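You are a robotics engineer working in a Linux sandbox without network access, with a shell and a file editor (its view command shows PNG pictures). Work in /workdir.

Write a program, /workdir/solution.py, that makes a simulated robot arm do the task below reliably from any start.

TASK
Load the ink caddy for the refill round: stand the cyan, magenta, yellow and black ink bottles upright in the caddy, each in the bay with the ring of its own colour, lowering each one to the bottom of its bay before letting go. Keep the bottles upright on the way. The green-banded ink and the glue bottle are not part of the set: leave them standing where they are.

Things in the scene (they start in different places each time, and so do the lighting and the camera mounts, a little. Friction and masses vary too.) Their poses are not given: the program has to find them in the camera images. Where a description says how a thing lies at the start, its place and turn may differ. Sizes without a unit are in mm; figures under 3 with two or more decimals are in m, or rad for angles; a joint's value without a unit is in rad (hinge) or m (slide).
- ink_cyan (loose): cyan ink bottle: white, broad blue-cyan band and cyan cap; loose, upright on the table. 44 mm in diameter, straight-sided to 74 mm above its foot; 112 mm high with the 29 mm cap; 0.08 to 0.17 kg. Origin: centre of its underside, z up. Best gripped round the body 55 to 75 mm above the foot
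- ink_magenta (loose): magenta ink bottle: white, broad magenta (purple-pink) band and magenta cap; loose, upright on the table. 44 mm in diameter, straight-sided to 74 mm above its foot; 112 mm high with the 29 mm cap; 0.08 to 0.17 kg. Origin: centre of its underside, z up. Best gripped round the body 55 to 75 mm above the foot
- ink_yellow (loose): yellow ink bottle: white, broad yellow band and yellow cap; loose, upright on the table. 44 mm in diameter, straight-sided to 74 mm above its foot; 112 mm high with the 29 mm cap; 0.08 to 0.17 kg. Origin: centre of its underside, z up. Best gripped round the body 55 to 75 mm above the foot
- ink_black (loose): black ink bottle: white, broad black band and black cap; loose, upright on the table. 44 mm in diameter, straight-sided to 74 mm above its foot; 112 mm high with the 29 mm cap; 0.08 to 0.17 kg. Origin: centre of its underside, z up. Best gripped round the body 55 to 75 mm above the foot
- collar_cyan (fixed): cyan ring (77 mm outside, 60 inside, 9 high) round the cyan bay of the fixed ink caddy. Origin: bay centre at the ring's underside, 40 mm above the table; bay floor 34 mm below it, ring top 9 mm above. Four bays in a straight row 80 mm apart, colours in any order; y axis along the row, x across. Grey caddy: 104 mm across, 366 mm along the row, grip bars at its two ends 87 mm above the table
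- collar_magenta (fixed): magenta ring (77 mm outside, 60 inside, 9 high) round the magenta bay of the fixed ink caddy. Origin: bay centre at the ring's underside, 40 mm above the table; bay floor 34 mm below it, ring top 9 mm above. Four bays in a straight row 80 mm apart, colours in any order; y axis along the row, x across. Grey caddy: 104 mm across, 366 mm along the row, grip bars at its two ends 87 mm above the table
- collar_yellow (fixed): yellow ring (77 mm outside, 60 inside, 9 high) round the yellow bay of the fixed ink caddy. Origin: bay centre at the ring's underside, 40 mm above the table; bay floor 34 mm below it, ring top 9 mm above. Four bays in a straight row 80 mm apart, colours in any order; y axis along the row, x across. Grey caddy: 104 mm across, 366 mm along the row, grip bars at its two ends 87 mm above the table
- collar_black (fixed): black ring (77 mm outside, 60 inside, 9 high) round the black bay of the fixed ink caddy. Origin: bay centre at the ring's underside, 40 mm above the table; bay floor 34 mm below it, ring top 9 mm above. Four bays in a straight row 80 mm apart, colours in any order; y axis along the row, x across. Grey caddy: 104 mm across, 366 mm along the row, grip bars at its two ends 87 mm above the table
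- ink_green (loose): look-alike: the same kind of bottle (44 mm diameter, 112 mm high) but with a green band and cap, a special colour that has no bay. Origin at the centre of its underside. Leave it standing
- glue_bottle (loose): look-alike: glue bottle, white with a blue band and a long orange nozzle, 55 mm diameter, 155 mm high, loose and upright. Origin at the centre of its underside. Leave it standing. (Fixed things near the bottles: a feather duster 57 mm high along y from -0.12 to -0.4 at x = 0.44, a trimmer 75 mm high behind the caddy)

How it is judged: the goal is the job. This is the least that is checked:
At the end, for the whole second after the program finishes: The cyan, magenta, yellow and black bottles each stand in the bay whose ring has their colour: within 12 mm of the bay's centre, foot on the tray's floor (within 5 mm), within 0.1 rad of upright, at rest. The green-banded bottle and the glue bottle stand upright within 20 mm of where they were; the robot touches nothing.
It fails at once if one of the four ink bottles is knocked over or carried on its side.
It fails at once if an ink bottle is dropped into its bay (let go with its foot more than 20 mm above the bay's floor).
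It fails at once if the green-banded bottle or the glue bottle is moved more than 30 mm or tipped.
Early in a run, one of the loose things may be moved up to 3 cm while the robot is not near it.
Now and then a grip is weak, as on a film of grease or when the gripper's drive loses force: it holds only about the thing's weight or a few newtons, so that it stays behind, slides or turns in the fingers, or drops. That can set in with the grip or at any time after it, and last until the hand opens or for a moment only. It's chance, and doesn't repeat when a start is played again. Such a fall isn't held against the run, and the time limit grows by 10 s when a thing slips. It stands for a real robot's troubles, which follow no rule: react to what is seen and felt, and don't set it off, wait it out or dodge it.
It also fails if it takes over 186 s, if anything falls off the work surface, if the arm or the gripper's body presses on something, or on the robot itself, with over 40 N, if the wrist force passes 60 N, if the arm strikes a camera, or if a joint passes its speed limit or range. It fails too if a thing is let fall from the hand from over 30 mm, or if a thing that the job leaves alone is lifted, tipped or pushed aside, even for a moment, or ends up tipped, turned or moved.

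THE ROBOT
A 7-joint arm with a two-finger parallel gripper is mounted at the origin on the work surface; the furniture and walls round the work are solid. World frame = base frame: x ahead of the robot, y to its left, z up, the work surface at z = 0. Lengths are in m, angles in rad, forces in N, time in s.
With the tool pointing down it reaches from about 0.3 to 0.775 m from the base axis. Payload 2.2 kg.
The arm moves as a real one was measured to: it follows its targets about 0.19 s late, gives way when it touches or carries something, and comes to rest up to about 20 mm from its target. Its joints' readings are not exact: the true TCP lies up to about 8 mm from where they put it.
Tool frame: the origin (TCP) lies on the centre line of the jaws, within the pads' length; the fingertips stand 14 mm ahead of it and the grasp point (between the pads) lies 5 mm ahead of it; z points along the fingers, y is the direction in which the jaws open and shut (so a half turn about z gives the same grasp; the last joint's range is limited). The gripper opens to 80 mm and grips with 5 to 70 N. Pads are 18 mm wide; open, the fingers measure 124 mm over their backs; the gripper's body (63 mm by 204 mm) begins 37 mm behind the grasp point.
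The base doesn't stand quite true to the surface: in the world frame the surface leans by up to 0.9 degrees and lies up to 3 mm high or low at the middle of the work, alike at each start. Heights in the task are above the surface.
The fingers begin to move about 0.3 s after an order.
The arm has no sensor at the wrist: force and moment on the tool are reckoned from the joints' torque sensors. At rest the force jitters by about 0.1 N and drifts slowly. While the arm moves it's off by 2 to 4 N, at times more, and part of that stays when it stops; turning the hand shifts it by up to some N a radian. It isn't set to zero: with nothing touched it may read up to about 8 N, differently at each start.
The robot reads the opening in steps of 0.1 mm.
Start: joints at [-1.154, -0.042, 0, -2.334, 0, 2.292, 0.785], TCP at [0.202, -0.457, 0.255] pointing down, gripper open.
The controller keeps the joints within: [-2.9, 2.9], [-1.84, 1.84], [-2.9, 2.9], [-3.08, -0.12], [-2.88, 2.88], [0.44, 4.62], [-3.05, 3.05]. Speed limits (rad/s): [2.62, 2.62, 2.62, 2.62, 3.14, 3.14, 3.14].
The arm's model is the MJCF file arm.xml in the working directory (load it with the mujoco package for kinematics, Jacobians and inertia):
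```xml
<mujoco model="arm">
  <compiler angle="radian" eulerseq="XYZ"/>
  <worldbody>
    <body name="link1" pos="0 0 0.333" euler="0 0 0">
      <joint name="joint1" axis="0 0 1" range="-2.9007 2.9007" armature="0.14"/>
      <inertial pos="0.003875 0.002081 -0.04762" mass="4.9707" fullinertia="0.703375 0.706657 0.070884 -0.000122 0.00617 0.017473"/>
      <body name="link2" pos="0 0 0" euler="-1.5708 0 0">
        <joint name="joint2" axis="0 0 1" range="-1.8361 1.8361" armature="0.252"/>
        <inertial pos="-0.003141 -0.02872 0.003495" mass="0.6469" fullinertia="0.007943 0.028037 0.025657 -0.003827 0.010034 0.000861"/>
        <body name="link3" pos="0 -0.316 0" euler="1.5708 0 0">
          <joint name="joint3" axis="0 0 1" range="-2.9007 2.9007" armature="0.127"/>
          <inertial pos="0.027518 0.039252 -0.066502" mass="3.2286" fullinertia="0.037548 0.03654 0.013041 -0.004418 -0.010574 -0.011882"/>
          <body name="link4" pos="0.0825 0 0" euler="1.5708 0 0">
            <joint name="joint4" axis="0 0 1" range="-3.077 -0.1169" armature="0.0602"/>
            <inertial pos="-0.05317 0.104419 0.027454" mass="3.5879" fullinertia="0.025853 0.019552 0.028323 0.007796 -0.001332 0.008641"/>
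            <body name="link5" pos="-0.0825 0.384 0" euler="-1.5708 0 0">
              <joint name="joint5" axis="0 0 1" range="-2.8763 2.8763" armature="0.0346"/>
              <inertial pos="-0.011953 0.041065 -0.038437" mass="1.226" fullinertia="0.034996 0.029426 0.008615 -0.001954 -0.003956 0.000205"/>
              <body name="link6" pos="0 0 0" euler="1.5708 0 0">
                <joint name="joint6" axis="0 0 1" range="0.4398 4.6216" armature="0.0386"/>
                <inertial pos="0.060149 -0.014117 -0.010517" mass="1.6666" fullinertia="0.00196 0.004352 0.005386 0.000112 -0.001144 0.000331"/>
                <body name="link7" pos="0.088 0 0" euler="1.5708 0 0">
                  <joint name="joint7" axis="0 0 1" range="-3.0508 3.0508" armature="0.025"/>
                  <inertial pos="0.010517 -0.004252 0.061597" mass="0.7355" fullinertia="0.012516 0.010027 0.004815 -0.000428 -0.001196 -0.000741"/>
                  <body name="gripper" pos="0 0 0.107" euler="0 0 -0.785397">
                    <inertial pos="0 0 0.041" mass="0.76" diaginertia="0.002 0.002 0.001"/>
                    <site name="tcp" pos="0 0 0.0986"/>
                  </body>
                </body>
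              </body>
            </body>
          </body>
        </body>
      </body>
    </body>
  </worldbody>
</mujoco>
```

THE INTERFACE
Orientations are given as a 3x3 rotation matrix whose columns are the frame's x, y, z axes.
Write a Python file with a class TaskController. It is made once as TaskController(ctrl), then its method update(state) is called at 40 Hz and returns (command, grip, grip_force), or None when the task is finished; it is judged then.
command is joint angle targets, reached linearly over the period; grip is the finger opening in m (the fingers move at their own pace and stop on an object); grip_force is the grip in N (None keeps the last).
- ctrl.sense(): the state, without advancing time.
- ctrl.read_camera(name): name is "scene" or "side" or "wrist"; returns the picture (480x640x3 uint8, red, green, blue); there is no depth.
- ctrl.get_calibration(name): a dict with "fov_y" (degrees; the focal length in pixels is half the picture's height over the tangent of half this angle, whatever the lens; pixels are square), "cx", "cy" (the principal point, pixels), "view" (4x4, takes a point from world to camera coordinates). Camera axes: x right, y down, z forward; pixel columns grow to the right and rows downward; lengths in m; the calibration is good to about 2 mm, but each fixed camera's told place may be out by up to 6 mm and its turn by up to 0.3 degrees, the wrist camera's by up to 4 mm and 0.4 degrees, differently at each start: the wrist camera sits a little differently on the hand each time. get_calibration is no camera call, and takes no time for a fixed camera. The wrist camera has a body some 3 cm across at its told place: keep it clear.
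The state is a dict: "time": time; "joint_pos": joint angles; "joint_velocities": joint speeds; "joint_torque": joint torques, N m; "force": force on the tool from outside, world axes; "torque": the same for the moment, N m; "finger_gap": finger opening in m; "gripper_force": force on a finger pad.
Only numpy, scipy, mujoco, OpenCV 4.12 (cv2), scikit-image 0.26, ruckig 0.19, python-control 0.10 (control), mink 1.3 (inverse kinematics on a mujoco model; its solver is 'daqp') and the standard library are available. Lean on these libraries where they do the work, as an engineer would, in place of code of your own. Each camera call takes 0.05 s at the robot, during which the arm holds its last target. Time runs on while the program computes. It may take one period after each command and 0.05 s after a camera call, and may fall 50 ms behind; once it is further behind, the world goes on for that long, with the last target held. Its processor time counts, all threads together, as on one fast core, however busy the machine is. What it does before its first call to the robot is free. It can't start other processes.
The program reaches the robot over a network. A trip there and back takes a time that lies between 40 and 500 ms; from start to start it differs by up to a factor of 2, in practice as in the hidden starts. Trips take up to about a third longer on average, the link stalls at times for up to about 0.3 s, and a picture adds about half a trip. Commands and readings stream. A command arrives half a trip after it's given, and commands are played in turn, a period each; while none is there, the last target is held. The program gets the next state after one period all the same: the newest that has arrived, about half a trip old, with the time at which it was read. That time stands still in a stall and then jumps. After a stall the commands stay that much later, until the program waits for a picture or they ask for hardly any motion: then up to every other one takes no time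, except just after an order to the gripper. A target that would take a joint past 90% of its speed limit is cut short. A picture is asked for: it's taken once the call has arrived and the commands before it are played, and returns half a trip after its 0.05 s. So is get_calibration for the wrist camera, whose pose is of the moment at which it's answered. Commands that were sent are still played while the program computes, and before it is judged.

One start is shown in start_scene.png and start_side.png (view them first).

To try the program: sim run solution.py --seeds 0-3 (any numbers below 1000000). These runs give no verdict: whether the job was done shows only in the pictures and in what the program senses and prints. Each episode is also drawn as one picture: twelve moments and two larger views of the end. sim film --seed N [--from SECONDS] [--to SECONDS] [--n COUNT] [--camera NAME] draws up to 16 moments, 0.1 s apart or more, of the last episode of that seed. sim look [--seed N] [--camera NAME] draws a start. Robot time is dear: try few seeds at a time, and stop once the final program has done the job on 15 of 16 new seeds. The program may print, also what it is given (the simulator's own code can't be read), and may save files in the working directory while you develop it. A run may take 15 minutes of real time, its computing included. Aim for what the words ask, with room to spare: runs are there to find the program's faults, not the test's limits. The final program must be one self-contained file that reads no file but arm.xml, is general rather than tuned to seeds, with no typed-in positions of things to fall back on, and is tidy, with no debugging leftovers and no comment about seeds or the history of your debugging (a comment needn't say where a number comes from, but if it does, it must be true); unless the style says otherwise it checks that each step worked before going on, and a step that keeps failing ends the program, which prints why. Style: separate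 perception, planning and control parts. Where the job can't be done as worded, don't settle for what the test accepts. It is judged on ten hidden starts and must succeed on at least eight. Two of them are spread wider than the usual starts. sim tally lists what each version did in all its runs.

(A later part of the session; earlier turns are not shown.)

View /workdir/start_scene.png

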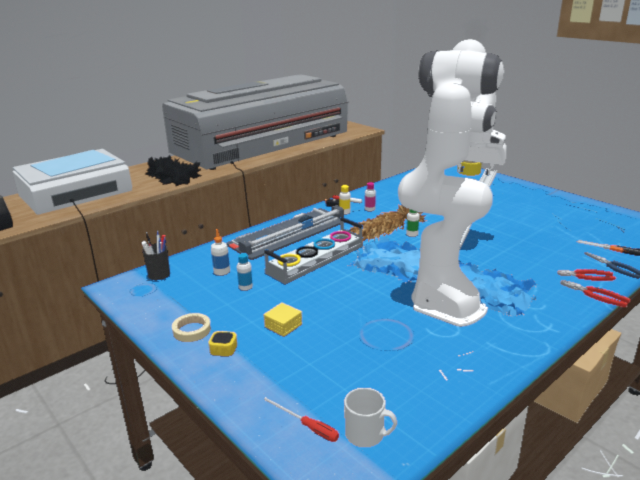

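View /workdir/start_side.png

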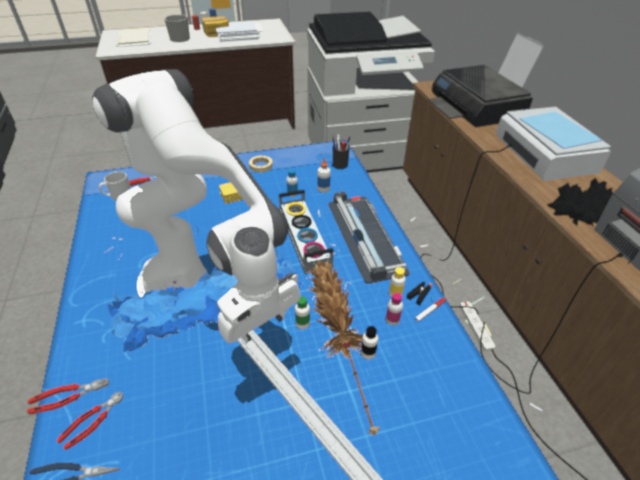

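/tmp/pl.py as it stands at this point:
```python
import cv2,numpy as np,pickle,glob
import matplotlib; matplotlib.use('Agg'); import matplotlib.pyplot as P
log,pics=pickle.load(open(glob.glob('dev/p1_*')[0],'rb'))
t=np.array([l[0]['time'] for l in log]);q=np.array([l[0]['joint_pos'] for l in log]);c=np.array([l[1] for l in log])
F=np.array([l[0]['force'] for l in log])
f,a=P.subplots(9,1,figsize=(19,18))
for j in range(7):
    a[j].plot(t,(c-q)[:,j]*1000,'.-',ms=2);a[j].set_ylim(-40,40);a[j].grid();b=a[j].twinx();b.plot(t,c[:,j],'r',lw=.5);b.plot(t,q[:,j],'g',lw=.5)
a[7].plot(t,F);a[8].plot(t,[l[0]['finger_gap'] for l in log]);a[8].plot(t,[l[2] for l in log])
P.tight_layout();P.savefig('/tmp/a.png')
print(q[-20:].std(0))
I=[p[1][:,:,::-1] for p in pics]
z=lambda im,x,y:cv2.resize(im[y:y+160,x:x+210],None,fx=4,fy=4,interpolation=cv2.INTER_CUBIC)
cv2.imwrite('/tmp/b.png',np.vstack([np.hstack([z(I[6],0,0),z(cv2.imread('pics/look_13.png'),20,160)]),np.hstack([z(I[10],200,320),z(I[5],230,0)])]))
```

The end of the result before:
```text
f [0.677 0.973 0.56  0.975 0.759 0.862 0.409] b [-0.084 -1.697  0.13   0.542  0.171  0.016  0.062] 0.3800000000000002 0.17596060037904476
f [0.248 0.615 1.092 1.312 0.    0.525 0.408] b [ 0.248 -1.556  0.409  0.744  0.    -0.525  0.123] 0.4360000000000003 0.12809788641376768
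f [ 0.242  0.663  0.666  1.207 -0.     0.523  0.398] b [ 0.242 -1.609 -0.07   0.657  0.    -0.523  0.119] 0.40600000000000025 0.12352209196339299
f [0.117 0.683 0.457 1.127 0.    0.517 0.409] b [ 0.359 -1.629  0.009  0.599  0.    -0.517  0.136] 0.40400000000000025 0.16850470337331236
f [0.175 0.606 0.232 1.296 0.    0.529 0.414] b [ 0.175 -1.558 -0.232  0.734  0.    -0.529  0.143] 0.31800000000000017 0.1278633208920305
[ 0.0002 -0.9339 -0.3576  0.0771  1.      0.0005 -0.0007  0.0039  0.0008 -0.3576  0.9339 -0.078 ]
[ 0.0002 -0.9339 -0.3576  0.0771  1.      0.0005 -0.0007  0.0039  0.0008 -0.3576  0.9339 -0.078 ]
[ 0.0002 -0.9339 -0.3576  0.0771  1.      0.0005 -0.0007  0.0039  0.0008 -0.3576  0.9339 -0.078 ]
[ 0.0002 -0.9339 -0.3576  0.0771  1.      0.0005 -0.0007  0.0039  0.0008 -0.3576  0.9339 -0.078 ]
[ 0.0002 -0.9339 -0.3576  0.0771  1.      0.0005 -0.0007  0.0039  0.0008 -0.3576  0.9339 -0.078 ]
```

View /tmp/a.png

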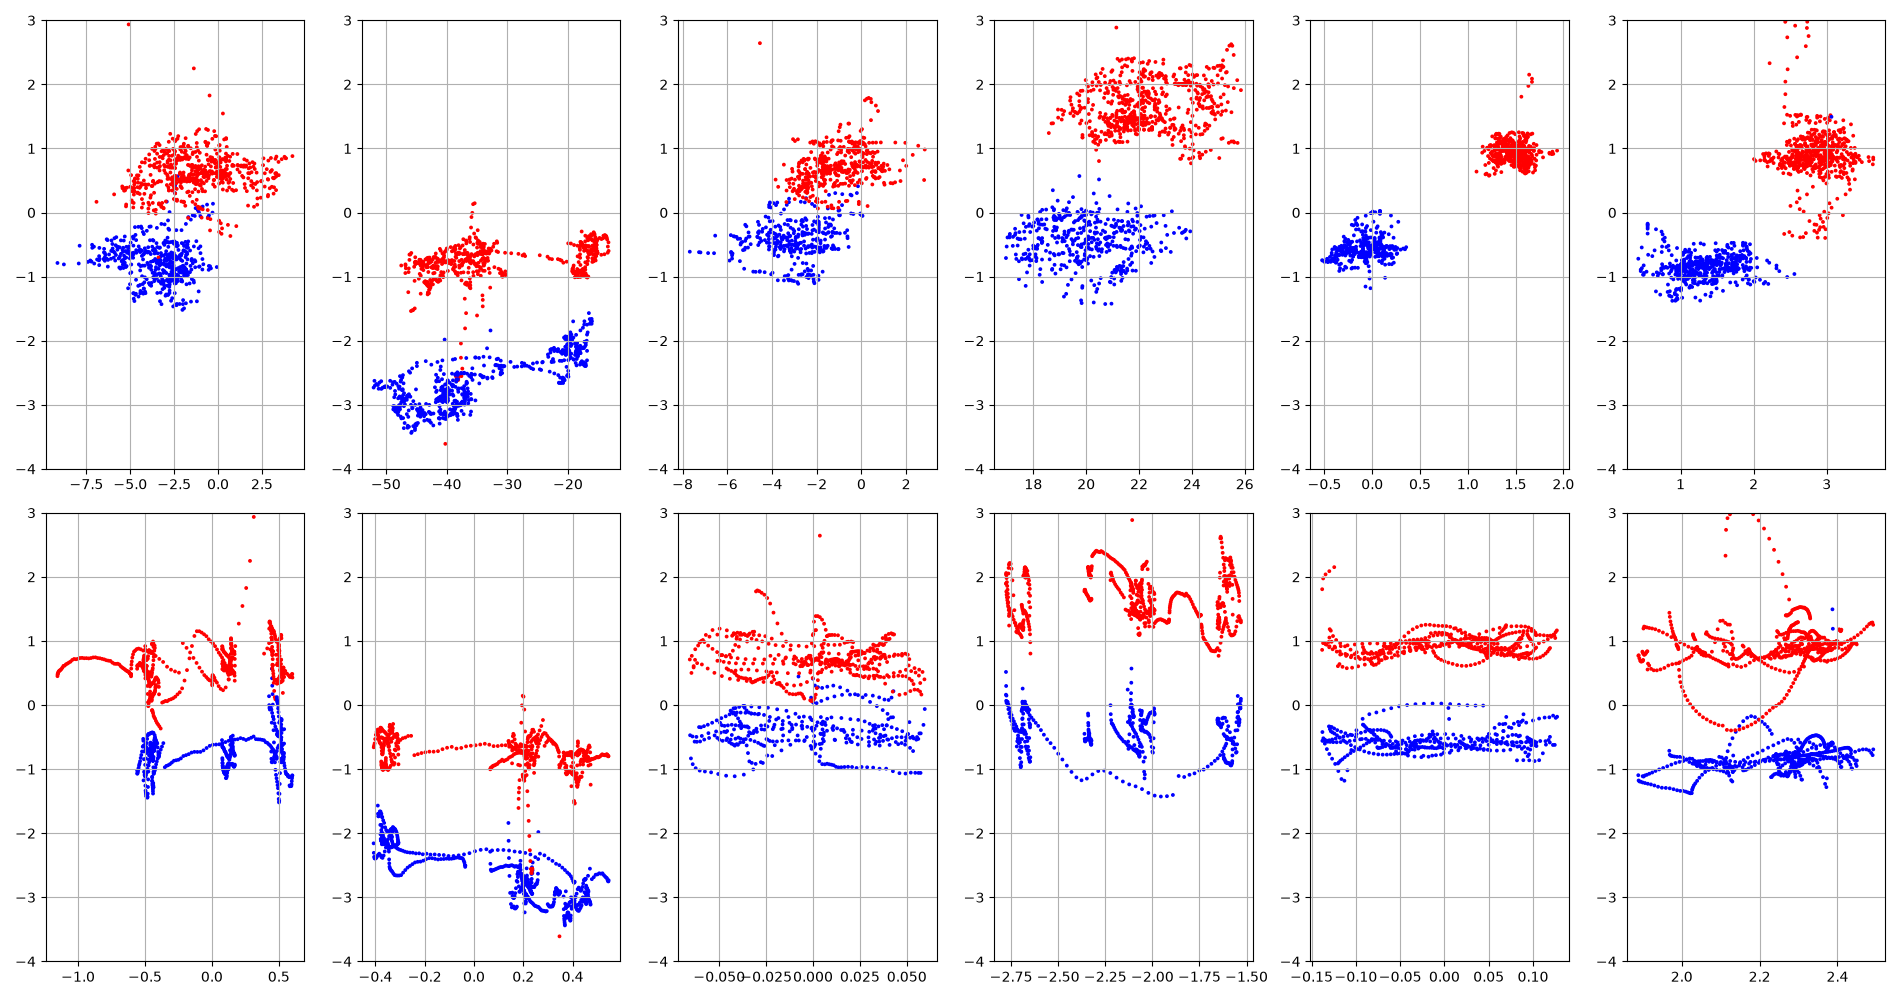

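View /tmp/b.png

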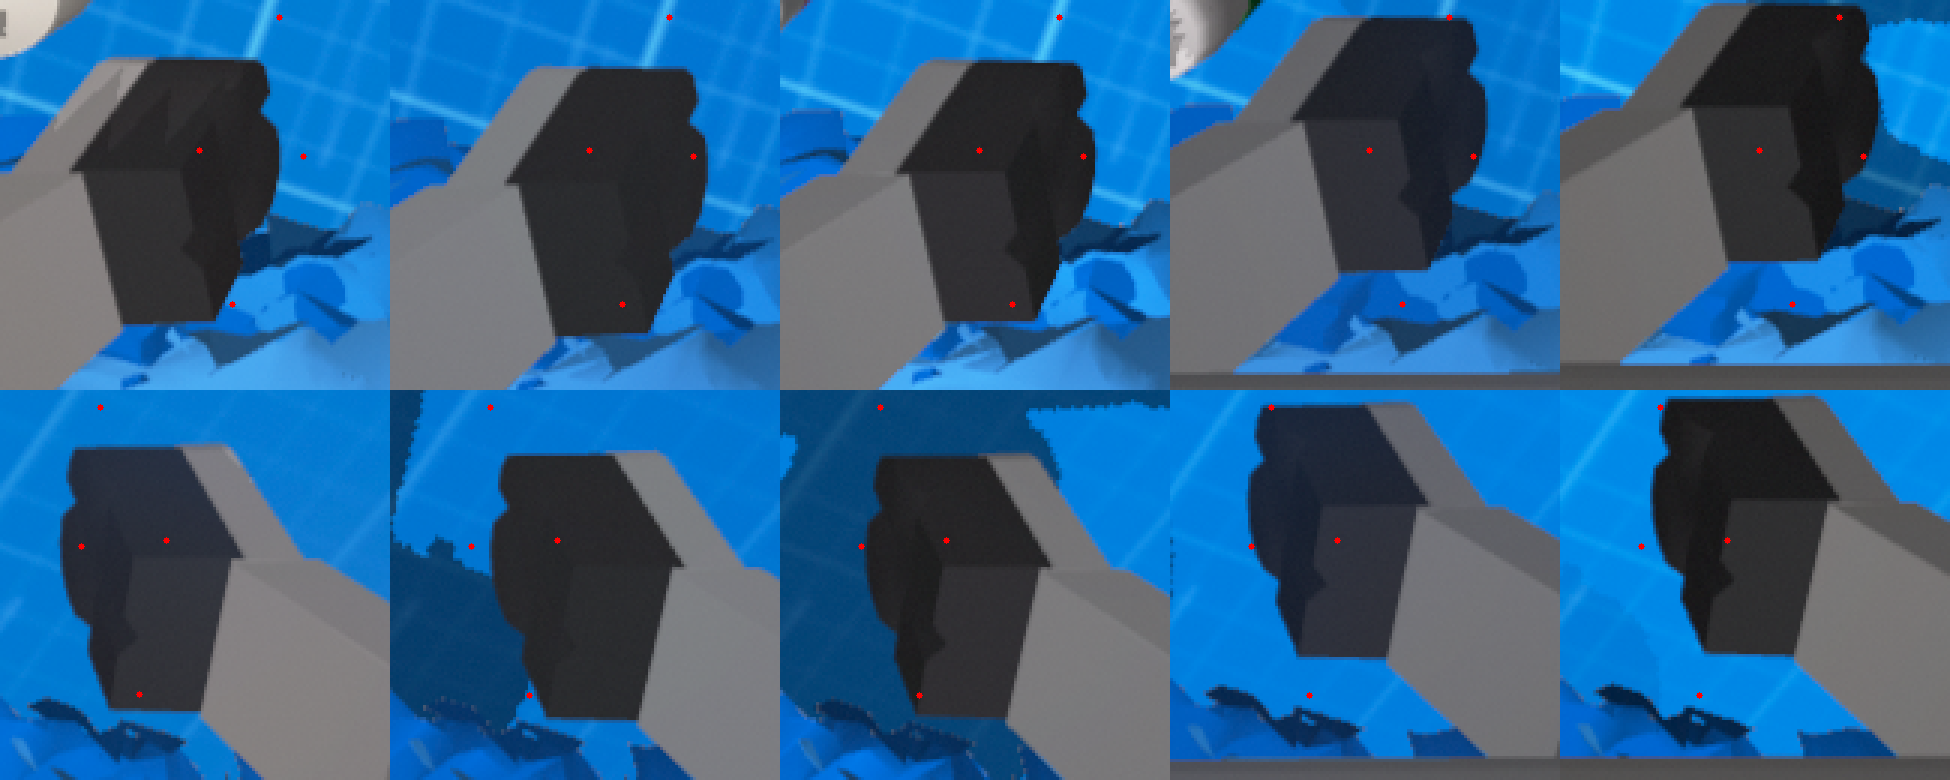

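```bash
cd /workdir; cat > dev/a_head.py <<'E'
"""Load the ink caddy: stand four ink bottles in the bays of their own colours.

Perception  fits models of the bottles and rings to wrist-camera pictures.
Planning    chooses hand poses and carrying heights and times the paths.
Control     follows paths on a soft arm with joint friction, over a slow link.
Task        runs the steps, checks each one and retries those that fail.

The bottles are taken from above by the cap: with the pads round the body, the
gripper's palm would rest on the cap.
"""
import itertools
from dataclasses import dataclass, replace

import cv2
import mink
import mujoco
import numpy as np
import ruckig
from scipy.optimize import least_squares
from scipy.spatial.transform import Rotation

PERIOD = 0.025
UP = np.array([0.0, 0.0, 1.0])

INKS = ("cyan", "magenta", "yellow", "black")
BOTTLE_RADIUS, BOTTLE_HEIGHT, CAP_RADIUS = 0.022, 0.112, 0.0145
GLUE_RADIUS, GLUE_HEIGHT = 0.0275, 0.155
RING_INNER, RING_OUTER, RING_HEIGHT, RING_LEVEL = 0.030, 0.0385, 0.009, 0.040
BAY_DEPTH, BAY_PITCH = 0.034, 0.080
CADDY_HEIGHT = 0.087


class StepFailed(Exception):
    """A step did not have the result it should have."""


E
cat > dev/b_perc.py <<'E'
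# ================================================================ Perception

def ramp(x, zero, one):
    return np.clip((x - zero) / (one - zero), 0.0, 1.0)


def colour_maps(image):
    """How well each pixel matches each paint, 0..1, in light or in shadow."""
    hue, sat, value = cv2.split(cv2.cvtColor(image, cv2.COLOR_RGB2HSV))
    vivid = ramp(sat, 0.35, 0.55) * ramp(sat * value, 25, 45)

    def hues(low, high, soft):
        return vivid * ramp(hue, low - soft, low) * ramp(hue, high + soft, high)

    return {
        "cyan": hues(185, 200, 3),
        "magenta": hues(305, 342, 10),
        "yellow": hues(46, 66, 6),
        "green": hues(105, 165, 12),
        "orange": hues(12, 32, 6),
        "blue": hues(208, 225, 4),
        "black": ramp(image[..., 1], 85, 55) * ramp(sat * value, 75, 50),
        "white": ramp(sat, 0.40, 0.22) * ramp(value, 55, 90),
    }


def sample(picture, pixels):
    """Bilinear samples at an (n, m, 2) array of pixel positions."""
    return cv2.remap(picture, pixels.astype(np.float32), None, cv2.INTER_LINEAR)


@dataclass
class Frame:
    """A rigid pose."""
    position: np.ndarray
    rotation: np.ndarray

    @classmethod
    def upright(cls, position):
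        return cls(np.array(position, float), np.eye(3))

    def to_parent(self, points):
        return points @ self.rotation.T + self.position

    def to_local(self, points):
        return (points - self.position) @ self.rotation

    def __mul__(self, other):
        return Frame(self.to_parent(other.position), self.rotation @ other.rotation)

    def seen_from(self, other):
        return Frame(other.to_local(self.position), other.rotation.T @ self.rotation)

    @property
    def lean(self):
        return np.arccos(np.clip(self.rotation[2, 2], -1, 1))


class WristCamera:
    """The lens, and where the camera sits on the hand."""

    # Marks on a finger pad, as (x, z) in the tool frame.
    PAD_FRONT_EDGE = (0.0085, 0.0136)
    PAD_BOSS = (-0.003, 0.0122)

    def __init__(self, calibration, tool):
        self.focal = 240 / np.tan(np.radians(calibration["fov_y"]) / 2)
        self.centre = np.array([calibration["cx"], calibration["cy"]])
        pose = np.linalg.inv(calibration["view"])
        self.mount = Frame(pose[:3, 3], pose[:3, :3]).seen_from(tool)

    def project(self, frame, points):
        local = frame.to_local(points)
        return self.focal * local[..., :2] / np.maximum(local[..., 2:], 1e-3) + self.centre

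    def calibrate(self, images, gap):
        """Shift the mount so that the pads appear where they are seen against the mat."""
        blue = np.max([im[..., 2].astype(np.float32) - im[..., 0] for im in images], axis=0)
        _, blobs = cv2.connectedComponents(
            cv2.morphologyEx(np.uint8(blue < 100), cv2.MORPH_OPEN, np.ones((5, 5))))
        marks, seen = [], []
        for side in (-1, 1):
            u, v = self.project(self.mount, np.array([0, side * (gap / 2 + 0.004), 0.003]))
            u, v = int(u), int(v)
            finger = (blobs == blobs[v, u])[v - 80:v + 30, u - 60:u + 60]
            rows, columns = np.nonzero(finger)
            inner = columns.max() if side < 0 else columns.min()
            front = np.median(finger[:, inner + side * np.arange(14, 30)].argmax(axis=0))
            seen += [u - 60 + inner - side / 2, v - 80 + front - 0.5]
            marks += [(self.PAD_BOSS[0], side * gap / 2, self.PAD_BOSS[1]),
                      (self.PAD_FRONT_EDGE[0], side * gap / 2, self.PAD_FRONT_EDGE[1])]

        def shifted(shift):
            return Frame(self.mount.position + shift, self.mount.rotation)

        def misfit(shift):
            return self.project(shifted(shift), np.array(marks))[range(4), [0, 1, 0, 1]] - seen

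        fit = least_squares(misfit, np.zeros(3), x_scale=1e-3)
        if np.linalg.norm(fit.x) > 0.010 or np.abs(fit.fun).max() > 3:
            raise StepFailed("the fingertips are not where the wrist camera should see them")
        self.mount = shifted(fit.x)

    def hand_mask(self, gap):
        """1 where the picture shows the scene, 0 where the hand is in the way."""
        mask = np.ones((480, 640), np.float32)
        mask[455:] = 0
        for side in (-1, 1):
            corners = np.array([(x, side * (gap / 2 + y), z) for x in (-0.011, 0.011) for y, z in
                                ((-0.001, 0.015), (0.017, 0.015), (-0.001, -0.03), (0.028, -0.03))])
            cv2.fillConvexPoly(mask, cv2.convexHull(np.int32(self.project(self.mount, corners))), 0)
        return mask


class View:
    """One wrist picture and the pose from which it was taken."""

    GRID = 0.002

    def __init__(self, camera, image, tool, gap):
        self.camera, self.tool = camera, tool
        self.frame = tool * camera.mount
        self.image = image.astype(np.float32)
        self.clear = camera.hand_mask(gap)
        self.paint = {name: m * self.clear for name, m in colour_maps(self.image).items()}

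    def project(self, points):
        return self.camera.project(self.frame, points)

    def level_grid(self, centre, half_width, height):
        """A square of points on a level plane, and their pixel positions."""
        steps = np.arange(-half_width, half_width, self.GRID)
        x, y = np.meshgrid(centre[0] + steps, centre[1] + steps)
        points = np.dstack([x, y, np.full_like(x, height)])
        return points, self.project(points)

    def cover(self, paint, pixels, inner, outer):
        """Share of an annulus round each point of a level grid that shows the paint."""
        steps = np.arange(-int(outer / self.GRID), int(outer / self.GRID) + 1) * self.GRID
        radius = np.hypot(*np.meshgrid(steps, steps))
        kernel = np.float32((radius >= inner) & (radius <= outer))
        return cv2.filter2D(sample(self.paint[paint], pixels), -1, kernel / kernel.sum())


class Shape:
    """A painted solid of revolution, given by sections from the top down:
    (upper z, upper radius, lower z, lower radius, paint), with an optional bore."""

    def __init__(self, sections, bore=0.0):
        self.sections, self.bore = sections, bore
        self.paints = sorted({section[4] for section in sections})
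        self.height = sections[0][0]
        self.radius = max(section[1] for section in sections)
        slices = [np.linspace((z0, r0, self.paints.index(p)), (z1, r1, self.paints.index(p)),
                              2 + int((z0 - z1) / 0.002)) for z0, r0, z1, r1, p in sections]
        self.slice_z, self.slice_radius, self.slice_paint = np.vstack(slices).T

    def paint_seen(self, eye, points, margin=0.0):
        """Index of the paint that the ray from the eye through each point meets, or -1."""
        rays = points - eye
        along = (self.slice_z - eye[2]) / rays[:, 2:]
        radius = np.hypot(eye[0] + along * rays[:, :1], eye[1] + along * rays[:, 1:2])
        hit = (radius <= self.slice_radius + margin) & (radius >= self.bore)
        return np.where(hit.any(axis=1), self.slice_paint[hit.argmax(axis=1)], -1).astype(int)

    def edges(self, eye):
        """Visible paint boundaries: points, tangents, normals and the paints on both sides."""
        circles = {c for s in self.sections for c in (s[:2], s[2:4])}
        if self.bore:
            circles |= {(0.0, self.bore), (self.height, self.bore)}
        turn = np.linspace(0, 2 * np.pi, 48, endpoint=False)
        spots = [(z, r, angle, False) for z, r in sorted(circles) for angle in turn]
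        distance, bearing = np.hypot(*eye[:2]), np.arctan2(eye[1], eye[0])
        for z0, r0, z1, r1, _ in self.sections:
            if r0 == r1 < distance:
                spots += [(z, r0, bearing + side * np.arccos(r0 / distance), True)
                          for z in np.arange(z1 + 0.002, z0, 0.004) for side in (-1, 1)]
        z, r, angle, on_flank = np.array(spots).T
        normals = np.column_stack([np.cos(angle), np.sin(angle), np.zeros_like(z)])
        points = normals * r[:, None] + UP * z[:, None]
        tangents = np.where(on_flank[:, None], UP, np.cross(UP, normals))
        inside = self.paint_seen(eye, points - 1e-4 * normals)
        outside = self.paint_seen(eye, points + 1e-4 * normals)
        keep = ((inside != outside)
                & (inside == self.paint_seen(eye, points - 1.5e-3 * normals))
                & (outside == self.paint_seen(eye, points + 1.5e-3 * normals)))
        return points[keep], tangents[keep], normals[keep], inside[keep], outside[keep]


def ink_shape(colour):
    return Shape([(BOTTLE_HEIGHT, 0.0135, 0.110, CAP_RADIUS, colour),
                  (0.110, CAP_RADIUS, 0.092, CAP_RADIUS, colour),
                  (0.090, 0.012, 0.083, 0.018, "white"),
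                  (0.083, 0.018, 0.074, BOTTLE_RADIUS, "white"),
                  (0.074, BOTTLE_RADIUS, 0.060, BOTTLE_RADIUS, "white"),
                  (0.060, BOTTLE_RADIUS, 0.014, BOTTLE_RADIUS, colour),
                  (0.014, BOTTLE_RADIUS, 0.002, BOTTLE_RADIUS, "white")])


BOTTLES = {colour: ink_shape(colour) for colour in INKS + ("green",)}
BOTTLES["glue"] = Shape([(GLUE_HEIGHT, 0.002, 0.122, 0.007, "orange"),
                         (0.122, 0.014, 0.106, 0.014, "orange"),
                         (0.106, 0.014, 0.088, GLUE_RADIUS, "white"),
                         (0.088, GLUE_RADIUS, 0.070, GLUE_RADIUS, "white"),
                         (0.070, GLUE_RADIUS, 0.020, GLUE_RADIUS, "blue"),
                         (0.020, GLUE_RADIUS, 0.002, GLUE_RADIUS, "white")])
RINGS = {colour: Shape([(RING_HEIGHT, RING_OUTER, 0.0, RING_OUTER, colour)], RING_INNER)
         for colour in INKS}


@dataclass
class Sighting:
    frame: Frame
    quality: float      # share of the expected edges that were found in place


def match_edges(view, shape, frame, reach, in_front):
    """Look up to `reach` pixels across each expected edge for its change of paint.

    Returns model points, picture normals, the pixels found and their strengths."""
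    points, tangents, normals, inside, outside = shape.edges(frame.to_local(view.frame.position))
    world = frame.to_parent(points)
    pixels = view.project(world)
    across = (view.project(frame.to_parent(points + 1e-4 * tangents)) - pixels)[:, ::-1] * (1, -1)
    outward = view.project(frame.to_parent(points + 1e-4 * normals)) - pixels
    across *= np.sign(np.sum(across * outward, axis=1, keepdims=True))
    across /= np.linalg.norm(across, axis=1, keepdims=True) + 1e-12

    offsets = np.arange(-reach - 2, reach + 3)
    lines = pixels[:, None] + offsets[:, None] * across[:, None]
    match = np.zeros(lines.shape[:2])
    for index, paint in enumerate(shape.paints):
        sign = (inside == index).astype(float) - (outside == index)
        match += sign[:, None] * sample(view.paint[paint], lines)
    painted_sides = (inside >= 0).astype(float) + (outside >= 0)
    change = (match[:, :-4] - match[:, 4:]) / painted_sides[:, None]
    colours = sample(view.image, lines)
    slope = np.linalg.norm(colours[:, 2:] - colours[:, :-2], axis=2)
    best = np.argmax(change * slope[:, 1:-1], axis=1)
    rows = np.arange(len(points))
    before, peak, after = (slope[rows, best + k] for k in range(3))
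    fraction = np.clip((after - before) / np.maximum(4 * peak - 2 * before - 2 * after, 1), -1, 1)
    found = pixels + (best - reach + fraction)[:, None] * across

    visible = sample(view.clear, lines).min(axis=1) > 0.99
    for other_shape, other in in_front:
        visible &= other_shape.paint_seen(other.to_local(view.frame.position),
                                          other.to_local(world), margin=0.002) < 0
    strength = ramp(change[rows, best], 0.2, 0.6) * ramp(peak, 5, 12)
    return points[visible], across[visible], found[visible], strength[visible]


def fit_shape(view, shape, guess, height_slack, lean_slack=1e-4, reaches=(8, 4, 3), in_front=()):
    """Refine a pose by its edges. The slacks say how far height and lean may leave the guess."""
    slack = np.array([0.05, 0.05, height_slack, lean_slack, lean_slack])

    def pose(x):
        step = x * slack
        turn = cv2.Rodrigues(np.array([step[3], step[4], 0.0]))[0]
        return Frame(guess.position + step[:3], turn @ guess.rotation)

    def misfit(x):
        return np.sum((view.project(pose(x).to_parent(points)) - found) * across, axis=1)

    x = np.zeros(5)
    for reach in reaches:
        points, across, found, strength = match_edges(view, shape, pose(x), reach, in_front)
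        if strength.sum() < 20:
            return Sighting(guess, 0.0)
        x = least_squares(lambda x: np.concatenate([misfit(x) * strength, x]), x,
                          loss="soft_l1", f_scale=reach / 10, max_nfev=12, x_scale="jac").x
    return Sighting(pose(x), float(np.mean(strength * (np.abs(misfit(x)) < 1.5))))


def peaks(score, points, count, least):
    """The points under the highest separate maxima of a score grid."""
    score = score.copy()
    for _ in range(count):
        _, top, _, spot = cv2.minMaxLoc(score)
        if top < least:
            return
        yield points[spot[1], spot[0]]
        cv2.circle(score, spot, 10, 0, -1)


def find_bottles(view, names, centre, half_width):
    """The best sighting of each named bottle standing at centre's level in a square round it."""
    points, caps = view.level_grid(centre, half_width, centre[2] + 0.105)
    _, shoulders = view.level_grid(centre, half_width, centre[2] + 0.076)
    shoulder = view.cover("white", shoulders, 0.015, BOTTLE_RADIUS)
    surround = view.cover("white", shoulders, 0.030, 0.038)
    sightings = {}
    for name in names:
        shape = BOTTLES[name]
        cap = view.cover(shape.sections[0][4], caps, 0.0, 0.013)
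        fits = [fit_shape(view, shape, Frame.upright([*spot[:2], centre[2]]), 0.001)
                for spot in peaks(cap ** 2 * (shoulder - surround / 2), points, 3, 0.08)]
        fits = [fit for fit in fits
                if fit.quality > 0.45 and abs(fit.frame.position[2] - centre[2]) < 0.025]
        if fits:
            sightings[name] = max(fits, key=lambda fit: fit.quality)
    return sightings


def find_bays(views):
    """Ring origins by colour: the four ring sightings that make an evenly spaced row."""
    candidates = {colour: [] for colour in INKS}
    for view in views:
        points, pixels = view.level_grid(view.frame.position, 0.4, RING_LEVEL + RING_HEIGHT)
        for colour in INKS:
            score = (view.cover(colour, pixels, RING_INNER, RING_OUTER)
                     - np.maximum(view.cover(colour, pixels, 0.0, 0.026) / 2,
                                  view.cover(colour, pixels, 0.042, 0.048)))
            for spot in peaks(score, points, 2, 0.3):
                fit = fit_shape(view, RINGS[colour], Frame.upright([*spot[:2], RING_LEVEL]), 0.001)
                if fit.quality > 0.35:
                    candidates[colour].append(fit)

    best, best_score = None, 0.0
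    pairs = np.triu_indices(4, 1)
    for row in itertools.product(*candidates.values()):
        centres = np.array([fit.frame.position for fit in row])
        spans = np.sort(np.linalg.norm((centres[pairs[0]] - centres[pairs[1]])[:, :2], axis=1))
        error = np.abs(spans - BAY_PITCH * np.array([1, 1, 1, 2, 2, 3])).max()
        score = sum(fit.quality for fit in row) - 100 * error
        if error < 0.012 and score > best_score:
            best, best_score = dict(zip(INKS, centres)), score
    return best


def survey_bottles(views):
    """Foot positions of the standing bottles, each from the view that shows it best."""
    ranked = []
    for view in views:
        below = view.frame.position * (1, 1, 0)
        for name, fit in find_bottles(view, BOTTLES, below, 0.4).items():
            obliquity = np.linalg.norm(fit.frame.position - below)
            ranked.append((fit.quality - obliquity / 2, name, fit.frame.position))
    feet = {}
    for _, name, foot in sorted(ranked, key=lambda entry: -entry[0]):
        if all(np.linalg.norm(foot - other) > 0.035 for other in feet.values()):
            feet.setdefault(name, foot)
    return feet


E
cat > dev/off.py <<'E'
import pickle,glob,time,sys
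exec(open('dev/a_head.py').read()+open('dev/b_perc.py').read())
np.set_printoptions(precision=1,suppress=True,linewidth=150)
m=mujoco.MjModel.from_xml_path('arm.xml');d=mujoco.MjData(m)
def fk(q):
    d.qpos[:]=q;mujoco.mj_kinematics(m,d);return Frame(d.site_xpos[0].copy(),d.site_xmat[0].reshape(3,3).copy())
def load(f,n0=0):
    x=pickle.load(open(f,'rb'))[1][n0:]
    cam=WristCamera(x[0][2],fk(x[0][3]['joint_pos']));p0=cam.mount.position
    cam.calibrate([p[1] for p in x[:4]],x[2][3]['finger_gap']);print('shift',(cam.mount.position-p0)*1e3)
    return [View(cam,p[1],fk(p[3]['joint_pos']),p[3]['finger_gap']) for p in x]
def crop(v,shape,fr,S=380,front=()):
    pts,ac,found,st=match_edges(v,shape,fr,3,front);px=v.project(fr.to_parent(pts))
    if len(px)==0: return np.zeros((S,S,3),np.uint8)
    c=(px.min(0)+px.max(0))/2;h=np.ptp(px,axis=0).max()/2+12;k=S/2/h
    im=cv2.warpAffine(v.image[...,::-1].astype(np.uint8),np.array([[k,0,S/2-k*c[0]],[0,k,S/2-k*c[1]]]),(S,S),flags=cv2.INTER_CUBIC)
    for p,s in zip(px,st): cv2.circle(im,tuple(np.round((p-c)*k+S/2).astype(int)),1,(0,255,0) if s>.5 else (0,0,255),-1)
    return im
def sheet(L,f,n=5):
    L=L+[L[0]*0]*(-len(L)%n);cv2.imwrite(f,np.vstack([np.hstack(L[i:i+n]) for i in range(0,len(L),n)]))
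E
cat > /tmp/t1.py <<'E'
exec(open('dev/off.py').read())
G=[]
for f in sorted(glob.glob('dev/p2_*')):
    V=load(f);t=time.time()
    for v in V[1:4]:
        r=find_bottles(v,BOTTLES,v.frame.position*(1,1,0),.4);print('  ',' '.join(f'{k}{s.frame.position*1e3}{s.quality:.2f}' for k,s in r.items()))
        if 'glue' in r: G.append(crop(v,BOTTLES['glue'],r['glue'].frame))
    t1=time.time();b=find_bays(V[1:4]);print({k:x*1e3 for k,x in b.items()},t1-t,time.time()-t1)
V=load(sorted(glob.glob('dev/p2_*'))[0]);B=survey_bottles(V[1:4]);L=[]
for v in V[4:]:
    for k,p in B.items():
        r=find_bottles(v,[k],p,.06)
        if r:
            s=fit_shape(v,BOTTLES[k],r[k].frame,.02);print(k,s.frame.position*1e3,round(s.quality,2));L.append(crop(v,BOTTLES[k],s.frame))
sheet(L[:15]+G[:5],'/tmp/a.png')
E
python3 /tmp/t1.py
```

View /tmp/a.png

```text
shift [ 5.1  2.3 -0.4]
   magenta[ 538.5 -255.6    9.8]0.82 yellow[ 612.5 -297.3    0.5]0.89 black[ 545.5 -345.1    0.4]0.95 glue[ 334.9 -310.8   -0.9]0.74
   cyan[515.  265.2   5.1]0.97 magenta[ 539.9 -256.4    5.8]0.92 yellow[ 611.8 -304.3    1. ]0.68 black[ 544.5 -353.     0.2]0.67 green[585.8 343.4  -0.4]0.81 glue[ 332.8 -316.3    0.4]0.66
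   cyan[514.2 269.7   0.8]0.95 green[586.8 344.9   0.1]0.80
{'cyan': array([436.6, 142.3,  39.8]), 'magenta': array([384.7, 296.2,  40.5]), 'yellow': array([410.6, 218.3,  39.5]), 'black': array([358.5, 372.5,  39.2])} 0.6871275901794434 0.3799736499786377
shift [ 6.  -1.7 -0.1]
   cyan[ 624.  -330.9    5.9]0.91 yellow[ 338.3 -371.6    3. ]0.99 black[ 543.  -316.9    2.9]0.96 green[ 539.1 -419.3    0. ]0.95
   cyan[ 624.7 -334.7    3.1]0.89 yellow[ 335.4 -377.6    0.2]0.67 black[ 542.2 -323.     0.4]0.83
   magenta[582.5 460.5   5.5]0.96 glue[592.1 353.9  -2. ]0.71
{'cyan': array([448.8, 277. ,  39.9]), 'magenta': array([449.3, 357.1,  39.7]), 'yellow': array([447.7, 197.5,  40.4]), 'black': array([447.6, 116.3,  39.9])} 0.6276040077209473 0.38935232162475586
shift [ 6.7 -0.7 -1.8]
   magenta[ 362.4 -276.6   10.3]0.86 yellow[ 627.7 -309.2    1.5]0.98 green[ 565.5 -415.7   -0.2]0.95 glue[ 544.2 -276.8   -3.8]0.70
   cyan[604.3 338.8   0.2]0.92 magenta[ 360.6 -275.4    7.8]0.93 yellow[ 626.6 -315.6    2.9]0.80 glue[ 541.7 -284.    -0.1]0.80
   cyan[604.3 341.8   1.3]0.84 black[493.8 402.8   0.1]0.94
{'cyan': array([468.6,  70.1,  42.8]), 'magenta': array([467.4, 151.6,  43.1]), 'yellow': array([466.1, 232.5,  43.4]), 'black': array([470.4, -10.9,  41.1])} 0.7706055641174316 0.4098165035247803
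shift [ 3.1 -0.5 -4.7]
   cyan[ 589.5 -393.2    5.2]0.69 magenta[ 587.1 -260.6    9.8]0.88 black[ 435.1 -445.4   -0. ]0.55 green[ 345.  -273.3    2.3]0.94
   magenta[ 589.9 -261.8    6.8]0.86 yellow[607.4 352.8  -0.3]0.73 green[ 343.5 -278.4   -0. ]0.93
   yellow[609.3 354.1  -0.1]0.85
{'cyan': array([443.7, 104.5,  41.7]), 'magenta': array([444.5,  23.4,  40.8]), 'yellow': array([441.4, 184.8,  39.9]), 'black': array([439.8, 266.2,  36.7])} 0.5089020729064941 0.3841383457183838
shift [ 0.7 -1.4 -3.1]
   magenta[ 644.7 -380.4    7. ]0.92 yellow[ 327.2 -422.2    0.1]0.99 green[ 643.4 -256.7    0.5]0.95 glue[ 567.2 -425.4   -0.7]0.85
   black[524.1 271.3  -0.2]0.93 green[ 642.2 -262.7    0.2]0.82
   cyan[511.2 474.5   2.6]0.88 black[522.8 271.6  -0. ]0.94
{'cyan': array([421.5, 265.2,  38.5]), 'magenta': array([435. , 105.2,  40.1]), 'yellow': array([441.4,  25.1,  40. ]), 'black': array([428.1, 185.3,  39.6])} 0.6392815113067627 0.3965744972229004
shift [ 5.1  2.3 -0.4]
cyan [514.6 271.2   8.1] 0.8
green [583.5 346.    5.6] 0.76
cyan [513.6 272.1   6.8] 0.79
green [582.8 347.    5.9] 0.46
cyan [509.9 273.8   4.3] 0.51
green [581.3 349.4   2.9] 0.57
cyan [511.  268.2   7.5] 0.68
cyan [515.1 270.4   8.9] 0.79
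green [584.1 344.7   6.7] 0.91
black [ 543.8 -343.1    5.4] 0.76
yellow [ 610.7 -293.7    7.4] 0.96
magenta [ 540.9 -251.8    9.2] 0.87
black [ 544.8 -341.2    7.6] 0.57
yellow [ 611.6 -291.8    8.3] 0.85
magenta [ 541.5 -250.2    8.7] 0.69
black [ 545.5 -339.3    8.2] 0.62
yellow [ 611.5 -293.2   11.4] 0.8
magenta [ 541.9 -251.4    9.2] 0.82
black [ 544.1 -340.3    8.8] 0.49
yellow [ 610.5 -291.8    8.5] 0.59
magenta [ 539.5 -249.7    6.4] 0.57
black [ 540.6 -343.3    3.9] 0.75
yellow [ 609.3 -295.3    7.4] 0.83
magenta [ 540.3 -253.3    9.8] 0.98
```

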